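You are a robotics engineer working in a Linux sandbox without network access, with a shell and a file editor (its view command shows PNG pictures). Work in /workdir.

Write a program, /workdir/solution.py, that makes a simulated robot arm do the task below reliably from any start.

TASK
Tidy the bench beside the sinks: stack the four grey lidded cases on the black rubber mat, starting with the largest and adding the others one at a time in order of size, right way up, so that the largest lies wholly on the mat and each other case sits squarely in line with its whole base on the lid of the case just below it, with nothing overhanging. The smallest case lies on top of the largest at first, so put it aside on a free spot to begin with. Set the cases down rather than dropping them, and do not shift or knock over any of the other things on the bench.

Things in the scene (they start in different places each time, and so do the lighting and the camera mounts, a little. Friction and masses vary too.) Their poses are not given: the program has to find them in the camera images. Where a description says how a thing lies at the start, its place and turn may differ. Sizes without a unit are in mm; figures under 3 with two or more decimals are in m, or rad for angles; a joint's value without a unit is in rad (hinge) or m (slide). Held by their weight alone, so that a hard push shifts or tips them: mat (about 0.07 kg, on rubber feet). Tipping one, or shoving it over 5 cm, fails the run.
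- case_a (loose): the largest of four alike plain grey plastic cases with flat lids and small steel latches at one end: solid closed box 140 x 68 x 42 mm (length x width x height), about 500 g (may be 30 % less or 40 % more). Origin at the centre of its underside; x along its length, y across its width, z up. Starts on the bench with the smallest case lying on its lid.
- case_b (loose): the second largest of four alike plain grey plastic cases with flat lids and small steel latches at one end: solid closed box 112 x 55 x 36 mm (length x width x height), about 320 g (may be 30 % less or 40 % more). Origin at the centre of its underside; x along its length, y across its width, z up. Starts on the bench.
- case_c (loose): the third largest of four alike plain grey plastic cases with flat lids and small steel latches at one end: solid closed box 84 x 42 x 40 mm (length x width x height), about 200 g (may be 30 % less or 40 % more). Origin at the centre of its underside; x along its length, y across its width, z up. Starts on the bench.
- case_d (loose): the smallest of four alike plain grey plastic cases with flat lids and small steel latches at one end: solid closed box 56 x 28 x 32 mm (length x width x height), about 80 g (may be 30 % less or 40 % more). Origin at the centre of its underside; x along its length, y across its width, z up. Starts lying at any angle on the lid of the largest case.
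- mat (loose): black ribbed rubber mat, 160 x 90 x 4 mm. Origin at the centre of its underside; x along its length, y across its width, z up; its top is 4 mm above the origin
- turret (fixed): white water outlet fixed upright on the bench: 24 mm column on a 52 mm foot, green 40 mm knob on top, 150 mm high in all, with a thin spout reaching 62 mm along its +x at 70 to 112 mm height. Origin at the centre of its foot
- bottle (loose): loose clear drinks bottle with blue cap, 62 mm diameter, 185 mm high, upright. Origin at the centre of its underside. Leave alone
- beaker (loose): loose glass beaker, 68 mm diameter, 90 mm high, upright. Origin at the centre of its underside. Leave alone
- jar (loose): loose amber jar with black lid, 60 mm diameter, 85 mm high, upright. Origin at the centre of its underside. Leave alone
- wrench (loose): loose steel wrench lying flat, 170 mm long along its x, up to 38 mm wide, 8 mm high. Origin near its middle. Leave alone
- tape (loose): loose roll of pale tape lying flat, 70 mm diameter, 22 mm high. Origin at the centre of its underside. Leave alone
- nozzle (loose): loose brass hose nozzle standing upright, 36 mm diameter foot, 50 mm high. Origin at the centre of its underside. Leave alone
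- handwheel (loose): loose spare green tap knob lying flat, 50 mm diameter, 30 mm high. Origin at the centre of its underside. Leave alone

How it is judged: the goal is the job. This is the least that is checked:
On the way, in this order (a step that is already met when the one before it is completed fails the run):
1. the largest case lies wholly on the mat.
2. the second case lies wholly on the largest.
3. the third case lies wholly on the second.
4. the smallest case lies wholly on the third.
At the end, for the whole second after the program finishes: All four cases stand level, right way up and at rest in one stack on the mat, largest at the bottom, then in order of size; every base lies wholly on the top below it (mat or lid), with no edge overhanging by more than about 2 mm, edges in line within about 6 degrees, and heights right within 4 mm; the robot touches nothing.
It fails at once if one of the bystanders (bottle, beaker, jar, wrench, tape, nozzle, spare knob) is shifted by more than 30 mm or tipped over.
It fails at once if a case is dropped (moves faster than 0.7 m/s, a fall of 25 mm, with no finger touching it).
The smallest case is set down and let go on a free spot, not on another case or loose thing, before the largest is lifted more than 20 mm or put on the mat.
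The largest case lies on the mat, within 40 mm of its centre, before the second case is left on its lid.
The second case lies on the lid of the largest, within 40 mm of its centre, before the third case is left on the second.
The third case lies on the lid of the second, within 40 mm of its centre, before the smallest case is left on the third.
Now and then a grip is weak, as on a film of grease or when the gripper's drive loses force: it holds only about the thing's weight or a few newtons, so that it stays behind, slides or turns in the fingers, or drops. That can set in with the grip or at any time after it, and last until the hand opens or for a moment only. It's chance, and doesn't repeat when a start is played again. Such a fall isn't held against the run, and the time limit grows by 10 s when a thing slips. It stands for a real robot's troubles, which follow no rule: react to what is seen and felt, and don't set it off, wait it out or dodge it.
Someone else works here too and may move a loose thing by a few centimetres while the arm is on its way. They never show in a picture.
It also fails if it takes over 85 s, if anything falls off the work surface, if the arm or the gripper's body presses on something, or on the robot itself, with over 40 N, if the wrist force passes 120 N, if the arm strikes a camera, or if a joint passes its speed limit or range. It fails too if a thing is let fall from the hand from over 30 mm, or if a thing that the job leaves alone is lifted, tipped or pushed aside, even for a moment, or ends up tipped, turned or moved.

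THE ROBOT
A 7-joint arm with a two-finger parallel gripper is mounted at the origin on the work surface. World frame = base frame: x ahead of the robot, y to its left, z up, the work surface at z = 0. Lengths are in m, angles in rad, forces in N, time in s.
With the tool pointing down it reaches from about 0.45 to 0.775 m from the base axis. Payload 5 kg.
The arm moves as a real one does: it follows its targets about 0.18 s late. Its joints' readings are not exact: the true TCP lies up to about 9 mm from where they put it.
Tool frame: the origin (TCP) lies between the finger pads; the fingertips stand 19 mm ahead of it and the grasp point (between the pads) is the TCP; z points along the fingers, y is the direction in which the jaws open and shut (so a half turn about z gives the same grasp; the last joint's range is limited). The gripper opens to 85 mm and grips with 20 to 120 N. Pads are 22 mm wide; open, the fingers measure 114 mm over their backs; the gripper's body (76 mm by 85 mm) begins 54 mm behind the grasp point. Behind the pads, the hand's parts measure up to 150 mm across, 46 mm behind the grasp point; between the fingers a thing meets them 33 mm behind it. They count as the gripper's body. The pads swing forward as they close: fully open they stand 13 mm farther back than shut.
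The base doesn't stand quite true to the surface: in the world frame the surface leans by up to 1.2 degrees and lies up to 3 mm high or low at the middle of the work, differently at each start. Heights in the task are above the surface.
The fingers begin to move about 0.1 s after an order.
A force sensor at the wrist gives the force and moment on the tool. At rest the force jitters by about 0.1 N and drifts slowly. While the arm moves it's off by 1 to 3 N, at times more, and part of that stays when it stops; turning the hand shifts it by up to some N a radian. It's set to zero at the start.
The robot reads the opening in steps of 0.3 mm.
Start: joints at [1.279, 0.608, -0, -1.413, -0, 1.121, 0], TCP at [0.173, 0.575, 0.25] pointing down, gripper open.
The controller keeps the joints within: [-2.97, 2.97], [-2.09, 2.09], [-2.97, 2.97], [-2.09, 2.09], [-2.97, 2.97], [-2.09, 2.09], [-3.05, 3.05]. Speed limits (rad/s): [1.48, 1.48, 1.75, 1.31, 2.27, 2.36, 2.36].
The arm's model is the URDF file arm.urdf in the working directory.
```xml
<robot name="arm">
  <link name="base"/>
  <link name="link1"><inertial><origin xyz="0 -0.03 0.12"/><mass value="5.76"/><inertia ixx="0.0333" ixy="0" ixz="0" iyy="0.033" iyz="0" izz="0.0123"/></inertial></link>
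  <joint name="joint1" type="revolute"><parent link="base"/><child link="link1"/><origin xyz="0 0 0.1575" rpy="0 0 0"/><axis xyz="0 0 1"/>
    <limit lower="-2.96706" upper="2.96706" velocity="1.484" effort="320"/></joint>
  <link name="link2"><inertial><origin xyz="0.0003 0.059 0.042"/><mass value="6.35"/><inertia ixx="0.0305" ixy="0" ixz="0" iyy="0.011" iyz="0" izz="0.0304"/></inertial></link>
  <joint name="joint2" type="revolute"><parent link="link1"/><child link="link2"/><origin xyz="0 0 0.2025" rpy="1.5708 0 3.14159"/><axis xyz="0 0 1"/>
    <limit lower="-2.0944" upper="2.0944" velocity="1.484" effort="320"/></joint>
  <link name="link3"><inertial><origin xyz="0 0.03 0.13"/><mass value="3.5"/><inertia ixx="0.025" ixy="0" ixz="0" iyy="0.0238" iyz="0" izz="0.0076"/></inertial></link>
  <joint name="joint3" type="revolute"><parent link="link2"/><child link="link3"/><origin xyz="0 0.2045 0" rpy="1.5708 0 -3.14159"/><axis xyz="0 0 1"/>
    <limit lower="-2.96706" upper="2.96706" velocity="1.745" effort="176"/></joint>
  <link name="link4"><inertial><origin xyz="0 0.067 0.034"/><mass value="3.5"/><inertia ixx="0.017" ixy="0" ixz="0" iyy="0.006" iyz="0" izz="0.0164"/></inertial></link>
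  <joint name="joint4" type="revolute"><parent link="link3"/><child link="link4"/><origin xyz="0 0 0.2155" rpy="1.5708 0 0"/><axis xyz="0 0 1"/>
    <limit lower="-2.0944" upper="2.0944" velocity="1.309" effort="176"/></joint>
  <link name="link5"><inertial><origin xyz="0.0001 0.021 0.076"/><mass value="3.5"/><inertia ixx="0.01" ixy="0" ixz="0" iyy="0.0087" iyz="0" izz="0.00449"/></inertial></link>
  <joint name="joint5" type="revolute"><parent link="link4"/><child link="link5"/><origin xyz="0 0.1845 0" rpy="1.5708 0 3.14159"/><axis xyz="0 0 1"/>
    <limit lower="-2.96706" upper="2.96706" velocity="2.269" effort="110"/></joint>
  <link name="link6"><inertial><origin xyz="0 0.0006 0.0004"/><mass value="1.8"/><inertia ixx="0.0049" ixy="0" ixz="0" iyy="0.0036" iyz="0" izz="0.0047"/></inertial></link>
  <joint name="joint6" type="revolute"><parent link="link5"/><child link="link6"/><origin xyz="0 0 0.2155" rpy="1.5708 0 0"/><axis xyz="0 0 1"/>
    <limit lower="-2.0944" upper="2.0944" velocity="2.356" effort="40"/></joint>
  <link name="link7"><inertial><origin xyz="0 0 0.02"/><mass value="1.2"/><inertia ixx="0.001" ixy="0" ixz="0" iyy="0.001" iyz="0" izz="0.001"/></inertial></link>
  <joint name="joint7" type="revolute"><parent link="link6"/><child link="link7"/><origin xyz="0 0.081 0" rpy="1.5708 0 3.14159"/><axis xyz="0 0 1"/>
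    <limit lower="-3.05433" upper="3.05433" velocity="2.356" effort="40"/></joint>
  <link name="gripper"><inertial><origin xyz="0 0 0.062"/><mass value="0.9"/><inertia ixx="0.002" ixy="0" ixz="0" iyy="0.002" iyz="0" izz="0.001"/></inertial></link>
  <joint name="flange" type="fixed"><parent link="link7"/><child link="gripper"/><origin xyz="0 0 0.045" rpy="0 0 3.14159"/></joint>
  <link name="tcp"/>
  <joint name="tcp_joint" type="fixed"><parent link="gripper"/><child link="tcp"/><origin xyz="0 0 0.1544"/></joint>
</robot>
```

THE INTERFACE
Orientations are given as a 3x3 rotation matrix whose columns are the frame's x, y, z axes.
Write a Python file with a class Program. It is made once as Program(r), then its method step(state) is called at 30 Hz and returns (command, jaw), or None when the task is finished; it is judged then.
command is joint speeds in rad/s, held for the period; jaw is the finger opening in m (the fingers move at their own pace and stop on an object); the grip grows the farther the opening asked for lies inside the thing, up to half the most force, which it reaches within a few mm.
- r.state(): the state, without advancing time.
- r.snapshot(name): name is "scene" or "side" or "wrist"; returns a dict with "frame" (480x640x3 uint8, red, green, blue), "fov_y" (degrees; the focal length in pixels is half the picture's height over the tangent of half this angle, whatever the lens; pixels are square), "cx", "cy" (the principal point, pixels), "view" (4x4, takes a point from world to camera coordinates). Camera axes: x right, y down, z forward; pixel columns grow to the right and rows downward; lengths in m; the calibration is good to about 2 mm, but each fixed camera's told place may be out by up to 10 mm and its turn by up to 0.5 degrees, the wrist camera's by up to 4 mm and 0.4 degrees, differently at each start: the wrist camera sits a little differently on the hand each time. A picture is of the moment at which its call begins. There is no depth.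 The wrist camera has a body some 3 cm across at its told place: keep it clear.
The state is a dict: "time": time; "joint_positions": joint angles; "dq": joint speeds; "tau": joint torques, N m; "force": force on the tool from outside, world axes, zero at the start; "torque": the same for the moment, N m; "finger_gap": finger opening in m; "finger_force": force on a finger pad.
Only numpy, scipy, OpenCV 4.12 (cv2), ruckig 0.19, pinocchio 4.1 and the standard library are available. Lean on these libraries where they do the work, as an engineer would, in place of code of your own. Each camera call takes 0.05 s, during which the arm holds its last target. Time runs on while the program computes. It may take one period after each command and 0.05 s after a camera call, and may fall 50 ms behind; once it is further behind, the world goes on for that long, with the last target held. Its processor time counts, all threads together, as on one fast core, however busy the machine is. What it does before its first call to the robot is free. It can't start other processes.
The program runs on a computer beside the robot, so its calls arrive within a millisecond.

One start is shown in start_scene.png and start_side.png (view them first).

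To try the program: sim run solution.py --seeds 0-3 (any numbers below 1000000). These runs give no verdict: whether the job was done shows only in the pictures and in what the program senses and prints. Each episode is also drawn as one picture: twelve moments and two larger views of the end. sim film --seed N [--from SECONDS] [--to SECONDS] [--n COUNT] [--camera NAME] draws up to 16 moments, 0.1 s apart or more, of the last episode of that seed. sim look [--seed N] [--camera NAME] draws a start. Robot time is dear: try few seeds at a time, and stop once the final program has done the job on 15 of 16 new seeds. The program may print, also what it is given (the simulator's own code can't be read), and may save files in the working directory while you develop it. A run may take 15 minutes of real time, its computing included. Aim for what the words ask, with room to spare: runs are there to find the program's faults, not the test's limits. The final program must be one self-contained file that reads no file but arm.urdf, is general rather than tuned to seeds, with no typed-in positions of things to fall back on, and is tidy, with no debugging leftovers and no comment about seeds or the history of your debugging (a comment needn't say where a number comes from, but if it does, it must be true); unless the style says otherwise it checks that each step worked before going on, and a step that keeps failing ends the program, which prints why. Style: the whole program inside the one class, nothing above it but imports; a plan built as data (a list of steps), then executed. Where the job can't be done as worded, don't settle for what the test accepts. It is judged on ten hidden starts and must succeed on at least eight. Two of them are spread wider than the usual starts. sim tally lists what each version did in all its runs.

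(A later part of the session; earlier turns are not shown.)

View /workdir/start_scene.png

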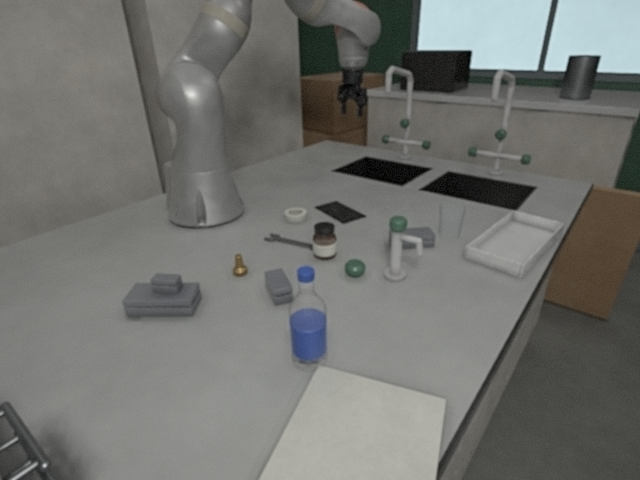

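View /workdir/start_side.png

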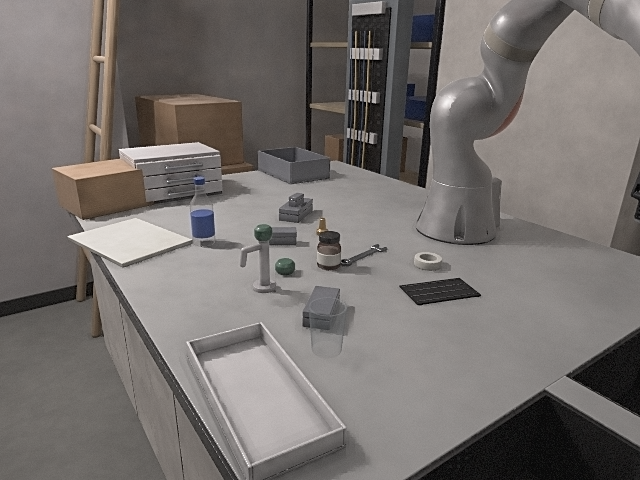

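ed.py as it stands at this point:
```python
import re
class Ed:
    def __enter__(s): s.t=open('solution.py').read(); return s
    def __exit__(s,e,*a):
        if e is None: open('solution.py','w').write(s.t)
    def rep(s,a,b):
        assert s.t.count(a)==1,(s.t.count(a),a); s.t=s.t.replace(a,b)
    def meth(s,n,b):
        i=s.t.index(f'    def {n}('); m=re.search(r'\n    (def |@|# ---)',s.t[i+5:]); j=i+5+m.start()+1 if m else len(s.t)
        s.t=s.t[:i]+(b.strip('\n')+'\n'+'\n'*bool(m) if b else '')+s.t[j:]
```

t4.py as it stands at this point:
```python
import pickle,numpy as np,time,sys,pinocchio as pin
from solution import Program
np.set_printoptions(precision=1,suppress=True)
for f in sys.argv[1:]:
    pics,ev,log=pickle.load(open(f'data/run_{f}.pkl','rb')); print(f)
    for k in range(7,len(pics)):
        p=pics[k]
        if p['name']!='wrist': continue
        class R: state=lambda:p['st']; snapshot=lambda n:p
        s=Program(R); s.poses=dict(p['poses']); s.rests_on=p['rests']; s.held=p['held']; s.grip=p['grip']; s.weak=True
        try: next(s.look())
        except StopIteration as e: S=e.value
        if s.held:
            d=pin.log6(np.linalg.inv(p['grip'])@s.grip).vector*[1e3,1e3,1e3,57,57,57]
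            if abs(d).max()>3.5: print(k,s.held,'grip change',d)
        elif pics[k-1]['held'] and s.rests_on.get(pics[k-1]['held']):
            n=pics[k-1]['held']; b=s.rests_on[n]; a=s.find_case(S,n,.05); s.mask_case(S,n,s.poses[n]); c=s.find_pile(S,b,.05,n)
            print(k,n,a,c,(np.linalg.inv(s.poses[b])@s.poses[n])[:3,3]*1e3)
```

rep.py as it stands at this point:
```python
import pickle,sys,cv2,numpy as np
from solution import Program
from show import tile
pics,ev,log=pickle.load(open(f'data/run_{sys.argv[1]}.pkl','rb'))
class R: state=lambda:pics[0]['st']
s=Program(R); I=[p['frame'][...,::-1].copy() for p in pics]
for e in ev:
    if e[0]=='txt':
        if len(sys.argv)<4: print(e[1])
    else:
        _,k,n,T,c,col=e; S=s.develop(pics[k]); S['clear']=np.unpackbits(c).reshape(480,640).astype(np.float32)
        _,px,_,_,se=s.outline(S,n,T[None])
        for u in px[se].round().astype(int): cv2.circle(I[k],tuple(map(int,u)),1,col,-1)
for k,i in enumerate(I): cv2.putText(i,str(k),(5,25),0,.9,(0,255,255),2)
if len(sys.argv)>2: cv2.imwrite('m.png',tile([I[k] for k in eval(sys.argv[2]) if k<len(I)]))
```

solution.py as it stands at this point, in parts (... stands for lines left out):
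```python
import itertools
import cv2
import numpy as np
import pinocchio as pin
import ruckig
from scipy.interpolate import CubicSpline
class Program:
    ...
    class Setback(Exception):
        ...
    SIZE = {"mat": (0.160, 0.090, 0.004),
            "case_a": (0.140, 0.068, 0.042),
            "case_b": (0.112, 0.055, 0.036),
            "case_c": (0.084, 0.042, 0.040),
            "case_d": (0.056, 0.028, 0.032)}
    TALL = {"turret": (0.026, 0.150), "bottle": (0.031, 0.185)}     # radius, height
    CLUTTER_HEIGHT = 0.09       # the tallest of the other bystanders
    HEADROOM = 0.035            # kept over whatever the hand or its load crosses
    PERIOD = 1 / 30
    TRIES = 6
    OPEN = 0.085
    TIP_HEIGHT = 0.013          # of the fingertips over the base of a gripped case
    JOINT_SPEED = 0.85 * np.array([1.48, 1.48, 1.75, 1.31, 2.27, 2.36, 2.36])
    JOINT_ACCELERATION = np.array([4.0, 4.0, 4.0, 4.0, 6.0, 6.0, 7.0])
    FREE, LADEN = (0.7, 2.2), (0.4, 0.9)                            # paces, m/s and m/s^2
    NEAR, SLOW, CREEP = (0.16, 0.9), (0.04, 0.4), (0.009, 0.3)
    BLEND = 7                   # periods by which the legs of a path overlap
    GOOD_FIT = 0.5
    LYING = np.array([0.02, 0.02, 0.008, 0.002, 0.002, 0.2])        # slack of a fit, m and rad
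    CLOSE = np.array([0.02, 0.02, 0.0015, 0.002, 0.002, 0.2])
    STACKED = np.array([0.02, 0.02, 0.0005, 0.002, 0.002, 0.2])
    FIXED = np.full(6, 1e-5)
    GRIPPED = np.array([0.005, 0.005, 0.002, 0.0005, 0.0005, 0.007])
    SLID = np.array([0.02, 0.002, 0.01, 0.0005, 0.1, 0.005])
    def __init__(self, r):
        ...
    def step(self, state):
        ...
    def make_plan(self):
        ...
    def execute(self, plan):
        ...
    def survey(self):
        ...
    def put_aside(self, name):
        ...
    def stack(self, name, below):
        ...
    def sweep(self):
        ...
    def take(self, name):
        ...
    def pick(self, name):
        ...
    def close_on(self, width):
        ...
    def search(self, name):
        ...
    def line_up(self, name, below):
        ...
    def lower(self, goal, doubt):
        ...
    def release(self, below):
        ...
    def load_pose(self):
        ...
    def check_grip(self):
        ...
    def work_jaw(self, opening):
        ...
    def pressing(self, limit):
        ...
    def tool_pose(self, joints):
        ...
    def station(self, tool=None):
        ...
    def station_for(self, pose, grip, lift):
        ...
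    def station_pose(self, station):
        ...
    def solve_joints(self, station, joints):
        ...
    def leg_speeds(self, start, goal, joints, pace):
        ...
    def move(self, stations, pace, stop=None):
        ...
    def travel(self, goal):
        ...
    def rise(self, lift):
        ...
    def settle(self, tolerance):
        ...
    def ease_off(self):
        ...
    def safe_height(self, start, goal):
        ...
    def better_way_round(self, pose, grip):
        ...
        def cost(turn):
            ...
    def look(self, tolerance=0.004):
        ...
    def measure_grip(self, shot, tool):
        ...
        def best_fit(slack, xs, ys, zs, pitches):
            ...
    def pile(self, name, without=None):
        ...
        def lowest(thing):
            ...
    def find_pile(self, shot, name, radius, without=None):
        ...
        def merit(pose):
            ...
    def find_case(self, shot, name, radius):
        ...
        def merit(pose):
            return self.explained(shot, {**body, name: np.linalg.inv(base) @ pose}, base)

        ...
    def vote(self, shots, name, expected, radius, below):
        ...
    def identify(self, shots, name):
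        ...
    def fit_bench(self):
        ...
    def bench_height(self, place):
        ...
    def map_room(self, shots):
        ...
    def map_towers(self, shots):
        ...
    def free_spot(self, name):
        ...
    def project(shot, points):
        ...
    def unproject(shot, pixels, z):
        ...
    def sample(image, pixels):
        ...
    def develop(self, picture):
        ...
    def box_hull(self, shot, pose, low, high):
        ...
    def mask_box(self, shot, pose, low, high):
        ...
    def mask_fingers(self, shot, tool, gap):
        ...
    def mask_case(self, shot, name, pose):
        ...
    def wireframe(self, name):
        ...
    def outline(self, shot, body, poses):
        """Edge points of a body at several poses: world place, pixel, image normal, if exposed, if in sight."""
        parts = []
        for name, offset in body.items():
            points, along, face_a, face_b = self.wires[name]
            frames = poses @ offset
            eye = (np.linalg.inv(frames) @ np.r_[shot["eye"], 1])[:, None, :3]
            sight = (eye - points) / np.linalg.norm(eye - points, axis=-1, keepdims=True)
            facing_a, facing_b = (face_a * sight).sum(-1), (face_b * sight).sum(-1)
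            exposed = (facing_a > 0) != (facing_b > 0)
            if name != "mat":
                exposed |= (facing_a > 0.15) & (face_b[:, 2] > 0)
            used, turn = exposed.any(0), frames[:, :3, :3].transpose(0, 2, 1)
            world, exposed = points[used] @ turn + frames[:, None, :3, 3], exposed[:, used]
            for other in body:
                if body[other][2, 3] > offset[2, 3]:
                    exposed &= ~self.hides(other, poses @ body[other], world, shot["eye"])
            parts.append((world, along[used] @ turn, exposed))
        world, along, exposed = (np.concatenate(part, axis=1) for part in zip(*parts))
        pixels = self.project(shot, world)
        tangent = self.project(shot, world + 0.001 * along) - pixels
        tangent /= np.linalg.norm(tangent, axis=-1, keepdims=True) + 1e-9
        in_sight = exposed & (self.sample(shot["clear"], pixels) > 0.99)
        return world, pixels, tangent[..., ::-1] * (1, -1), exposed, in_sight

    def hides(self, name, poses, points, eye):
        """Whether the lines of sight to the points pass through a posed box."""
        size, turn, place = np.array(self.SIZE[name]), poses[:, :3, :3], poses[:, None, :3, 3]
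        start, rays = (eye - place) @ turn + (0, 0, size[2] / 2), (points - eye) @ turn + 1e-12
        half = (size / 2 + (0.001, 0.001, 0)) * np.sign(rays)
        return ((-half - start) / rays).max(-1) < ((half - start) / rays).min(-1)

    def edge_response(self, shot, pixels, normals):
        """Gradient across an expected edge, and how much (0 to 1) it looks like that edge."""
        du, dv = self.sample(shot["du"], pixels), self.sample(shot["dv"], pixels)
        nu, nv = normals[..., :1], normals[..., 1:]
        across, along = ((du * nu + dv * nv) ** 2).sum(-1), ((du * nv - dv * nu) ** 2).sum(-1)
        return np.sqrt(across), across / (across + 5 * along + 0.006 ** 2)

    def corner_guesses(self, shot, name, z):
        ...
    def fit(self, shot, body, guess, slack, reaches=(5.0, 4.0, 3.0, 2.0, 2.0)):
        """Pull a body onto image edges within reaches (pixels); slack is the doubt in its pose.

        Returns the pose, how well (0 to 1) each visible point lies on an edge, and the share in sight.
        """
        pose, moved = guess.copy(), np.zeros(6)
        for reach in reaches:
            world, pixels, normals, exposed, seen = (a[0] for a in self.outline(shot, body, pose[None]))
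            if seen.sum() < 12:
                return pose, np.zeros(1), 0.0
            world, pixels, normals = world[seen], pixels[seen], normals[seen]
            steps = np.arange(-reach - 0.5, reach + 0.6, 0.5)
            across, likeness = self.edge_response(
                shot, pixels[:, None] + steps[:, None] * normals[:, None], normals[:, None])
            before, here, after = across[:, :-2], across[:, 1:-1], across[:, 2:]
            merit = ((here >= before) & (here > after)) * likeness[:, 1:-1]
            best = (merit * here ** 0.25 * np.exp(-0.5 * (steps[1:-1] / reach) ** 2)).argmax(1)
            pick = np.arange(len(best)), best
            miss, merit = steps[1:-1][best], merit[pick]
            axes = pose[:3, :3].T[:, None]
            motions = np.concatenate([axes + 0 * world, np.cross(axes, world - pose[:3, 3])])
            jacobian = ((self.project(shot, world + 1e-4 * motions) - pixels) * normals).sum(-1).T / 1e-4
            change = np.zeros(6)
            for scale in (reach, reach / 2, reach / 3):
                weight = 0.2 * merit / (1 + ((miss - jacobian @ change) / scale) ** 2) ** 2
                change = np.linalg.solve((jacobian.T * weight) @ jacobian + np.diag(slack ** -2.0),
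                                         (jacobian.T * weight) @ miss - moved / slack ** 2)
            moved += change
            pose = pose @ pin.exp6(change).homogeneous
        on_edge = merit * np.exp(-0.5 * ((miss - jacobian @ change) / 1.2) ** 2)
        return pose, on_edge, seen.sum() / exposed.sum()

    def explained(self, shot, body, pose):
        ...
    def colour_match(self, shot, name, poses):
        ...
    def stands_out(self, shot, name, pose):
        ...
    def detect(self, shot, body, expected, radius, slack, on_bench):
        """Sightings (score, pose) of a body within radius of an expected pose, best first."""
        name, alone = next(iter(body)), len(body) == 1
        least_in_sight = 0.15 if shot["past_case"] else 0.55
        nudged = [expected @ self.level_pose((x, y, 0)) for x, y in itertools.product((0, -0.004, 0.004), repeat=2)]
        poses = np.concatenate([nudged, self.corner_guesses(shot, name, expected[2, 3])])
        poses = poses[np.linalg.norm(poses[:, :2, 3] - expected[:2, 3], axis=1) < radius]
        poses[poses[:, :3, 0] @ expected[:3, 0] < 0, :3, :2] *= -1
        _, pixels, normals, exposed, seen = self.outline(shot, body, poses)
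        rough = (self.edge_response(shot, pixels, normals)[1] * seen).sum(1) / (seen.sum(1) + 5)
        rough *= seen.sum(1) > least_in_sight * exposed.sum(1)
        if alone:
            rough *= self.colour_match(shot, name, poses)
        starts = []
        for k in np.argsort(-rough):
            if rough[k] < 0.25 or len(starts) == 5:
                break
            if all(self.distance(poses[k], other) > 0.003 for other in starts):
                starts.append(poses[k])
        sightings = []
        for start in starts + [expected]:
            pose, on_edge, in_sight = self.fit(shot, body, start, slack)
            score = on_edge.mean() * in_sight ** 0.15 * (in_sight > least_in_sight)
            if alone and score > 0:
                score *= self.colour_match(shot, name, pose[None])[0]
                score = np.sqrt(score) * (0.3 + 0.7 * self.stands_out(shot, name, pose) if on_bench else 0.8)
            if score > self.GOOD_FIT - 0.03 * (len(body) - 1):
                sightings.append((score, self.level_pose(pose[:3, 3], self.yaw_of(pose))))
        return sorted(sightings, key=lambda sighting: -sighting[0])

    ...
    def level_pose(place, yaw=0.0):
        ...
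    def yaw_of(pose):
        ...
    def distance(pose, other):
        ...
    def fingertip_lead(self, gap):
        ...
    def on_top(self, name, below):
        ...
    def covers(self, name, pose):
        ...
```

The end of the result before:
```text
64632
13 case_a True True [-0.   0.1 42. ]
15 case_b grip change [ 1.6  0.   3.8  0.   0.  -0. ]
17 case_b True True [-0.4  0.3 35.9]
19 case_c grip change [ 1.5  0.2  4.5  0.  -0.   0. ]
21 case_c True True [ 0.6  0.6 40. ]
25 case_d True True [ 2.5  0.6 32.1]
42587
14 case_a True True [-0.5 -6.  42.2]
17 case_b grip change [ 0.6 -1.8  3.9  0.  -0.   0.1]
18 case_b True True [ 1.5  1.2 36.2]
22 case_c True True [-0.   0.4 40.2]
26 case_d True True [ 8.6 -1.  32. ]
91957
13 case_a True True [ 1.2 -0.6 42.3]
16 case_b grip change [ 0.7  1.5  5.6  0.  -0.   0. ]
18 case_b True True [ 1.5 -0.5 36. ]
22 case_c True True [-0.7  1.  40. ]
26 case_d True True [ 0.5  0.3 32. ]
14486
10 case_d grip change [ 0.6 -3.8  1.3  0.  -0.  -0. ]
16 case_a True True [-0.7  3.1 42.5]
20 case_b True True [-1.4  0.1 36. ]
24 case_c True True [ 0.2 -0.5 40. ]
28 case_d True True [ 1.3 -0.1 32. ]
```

```bash
cd /workdir; python3 rep.py 42587 "[14,16,18]" q; python3 -c "
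import cv2,pickle,numpy as np
m=cv2.imread('m.png'); p=pickle.load(open('data/run_42587.pkl','rb'))[0]
cv2.imwrite('m.png',cv2.resize(np.hstack([p[14]['frame'][80:380,210:390,::-1],m[80:380,210:390],p[16]['frame'][80:380,210:390,::-1]]),None,fx=3.4,fy=3.4,interpolation=cv2.INTER_CUBIC))"
```

View /workdir/m.png

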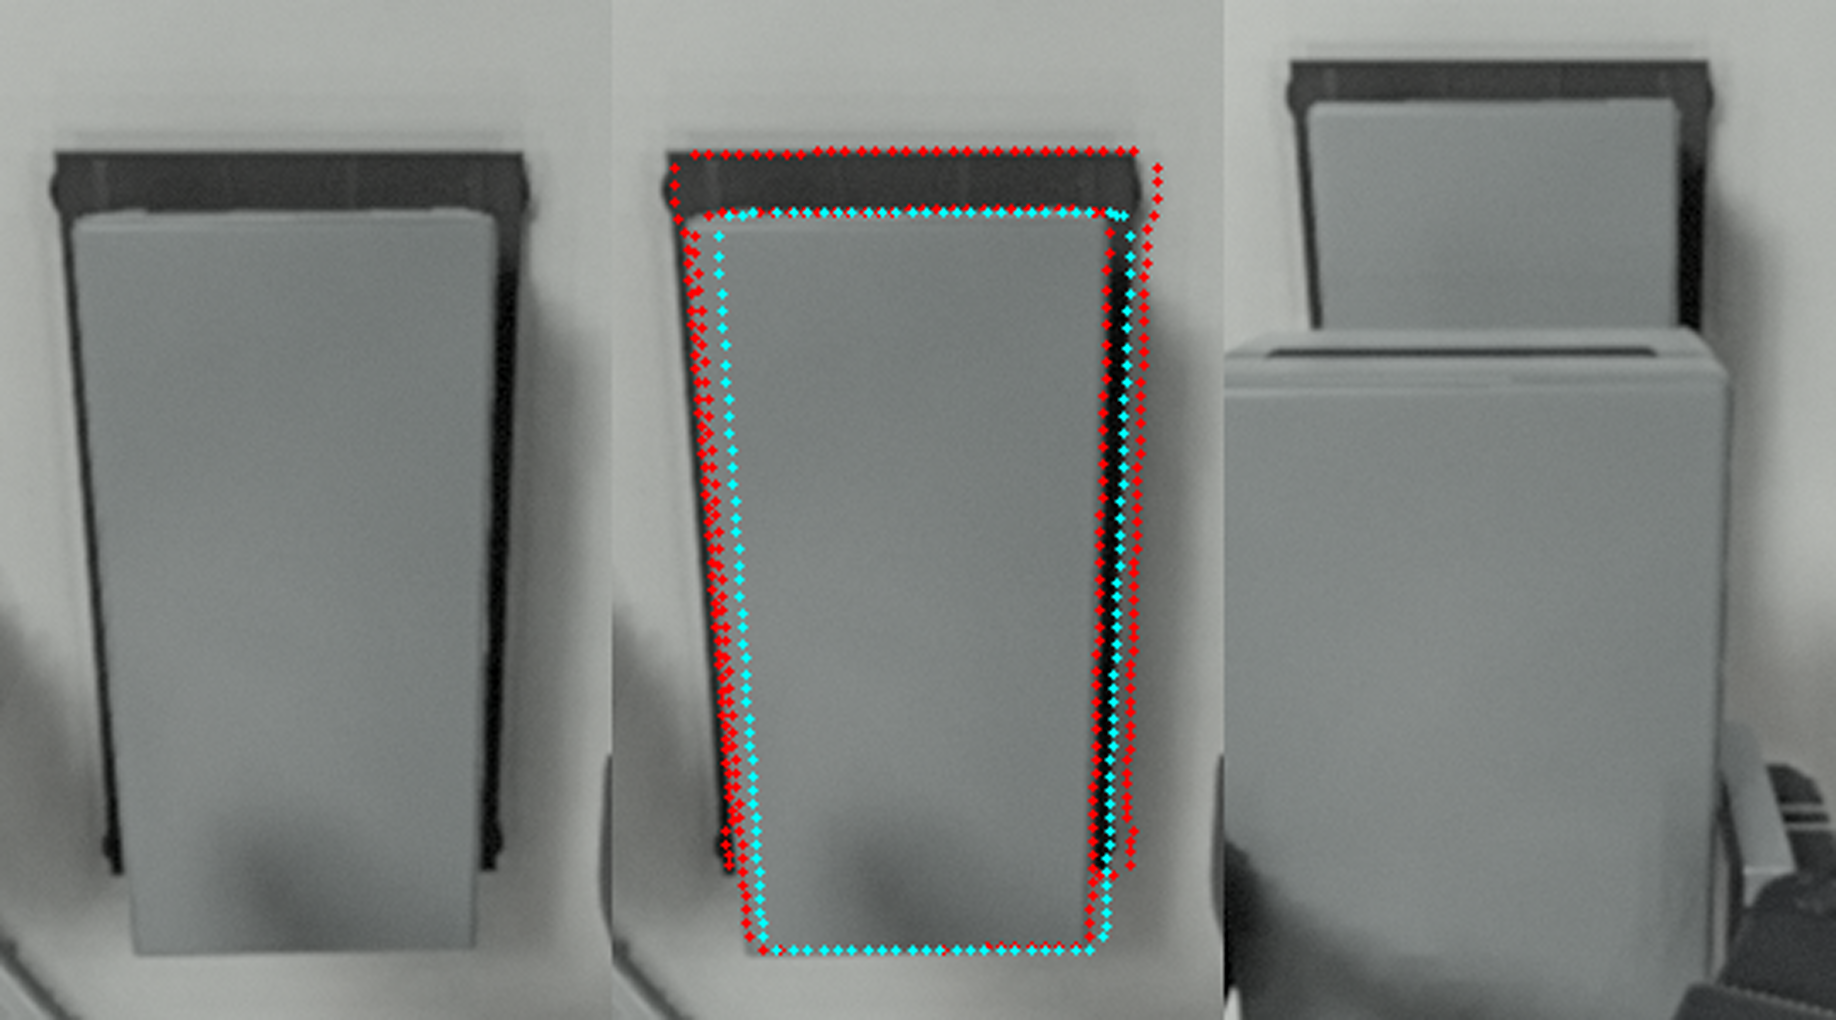

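```bash
cd /workdir; python3 - <<'E'
from ed import Ed
with Ed() as e:
    e.rep('''        """Edge points of a body at several poses: world place, pixel, image normal, if exposed, if in sight."""''','''        """Edge points of a body at several poses.

        Returns their world places, pixels and outward image normals, whether they are the mat's,
        whether they face the camera, and whether they are also in sight.
        """''')
    e.rep('''            parts.append((world, along[used] @ turn, exposed))
        world, along, exposed =''','''            way_round = np.sign((np.cross(sight, along) * (face_a + face_b)).sum(-1, keepdims=True))
            parts.append((world, (way_round * along)[:, used] @ turn, np.full(exposed.shape, name == "mat"), exposed))
        world, along, black, exposed =''')
    e.rep('return world, pixels, tangent[..., ::-1] * (1, -1), exposed, in_sight','return world, pixels, tangent[..., ::-1] * (-1, 1), black, exposed, in_sight')
    e.meth('edge_response','''
    def edge_response(self, shot, pixels, normals, black):
        """Gradient across an expected edge, and how much (0 to 1) it looks like it; a black thing's brightens outwards."""
        du, dv = self.sample(shot["du"], pixels), self.sample(shot["dv"], pixels)
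        nu, nv = normals[..., :1], normals[..., 1:]
        outwards = du * nu + dv * nv
        across, along = (outwards ** 2).sum(-1), ((du * nv - dv * nu) ** 2).sum(-1)
        return np.sqrt(across), across / (across + 5 * along + 0.006 ** 2) * (~black | (outwards[..., 0] > 0))
''')
    e.rep('world, pixels, normals, exposed, seen = (a','world, pixels, normals, black, exposed, seen = (a')
    e.rep('normals[:, None], normals[:, None])','normals[:, None], normals[:, None], black[seen, None])')
    e.rep('_, pixels, normals, exposed, seen = self','_, pixels, normals, black, exposed, seen = self')
    e.rep('self.edge_response(shot, pixels, normals)[1]','self.edge_response(shot, pixels, normals, black)[1]')
    e.rep('''            return self.explained(shot, {**body, name: np.linalg.inv(base) @ pose}, base)
''','''            top = {name: np.linalg.inv(base) @ pose}
            return self.explained(shot, body | top, base) + self.explained(shot, top, base)
''')
E
sed -i 's/_,px,_,_,se=/_,px,_,_,_,se=/' rep.py; python3 t4.py 64632 42587 91957 14486 | grep -v grip
```

```text
64632
13 case_a True False [ 0.2 -0.4 41.9]
17 case_b True False [ 0.1  0.8 35.9]
21 case_c True False [ 0.7  0.9 40. ]
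25 case_d True False [-0.5  0.6 32. ]
42587
14 case_a True False [ 0.1 -3.3 42.1]
18 case_b True False [ 1.5  4.8 36.1]
22 case_c True True [ 0.   4.2 40.1]
26 case_d True True [ 8.4  4.7 32. ]
91957
13 case_a True False [-0.2  0.1 42.3]
18 case_b True False [ 0.2  0.  36. ]
22 case_c True False [-0.2  0.4 40. ]
26 case_d True True [ 0.4  4.2 32. ]
14486
16 case_a True False [-0.8  1.1 42.1]
20 case_b True False [-0.   0.6 36. ]
24 case_c True False [-0.3  0.1 40. ]
28 case_d True False [ 1.4  0.2 32. ]
```

```bash
cd /workdir; sed -i 's/tangent\[..., ::-1\] \* (-1, 1), black/tangent[..., ::-1] * (1, -1), black/' solution.py; python3 t4.py 64632 42587 91957 14486 | grep -v grip
```

```text
64632
13 case_a True True [-0.   0.1 42. ]
17 case_b True True [-4.5  0.3 35.9]
21 case_c True True [ 0.6  0.6 40. ]
25 case_d True True [ 2.7  0.6 32.1]
42587
14 case_a True True [-0.4 -1.7 43. ]
18 case_b True True [ 1.5  1.2 36.2]
22 case_c True True [-0.   0.4 40.2]
26 case_d True True [ 8.6 -1.  32. ]
91957
13 case_a True True [ 1.2 -0.6 42.3]
18 case_b True True [ 1.5 -0.4 36. ]
22 case_c True True [-0.7  0.9 40. ]
26 case_d True True [ 0.5  0.3 32. ]
14486
16 case_a True True [-0.7  3.1 42.5]
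20 case_b True True [-1.4  0.1 36. ]
24 case_c True True [ 0.3 -0.5 40. ]
28 case_d True True [ 1.3 -0.1 32. ]
```

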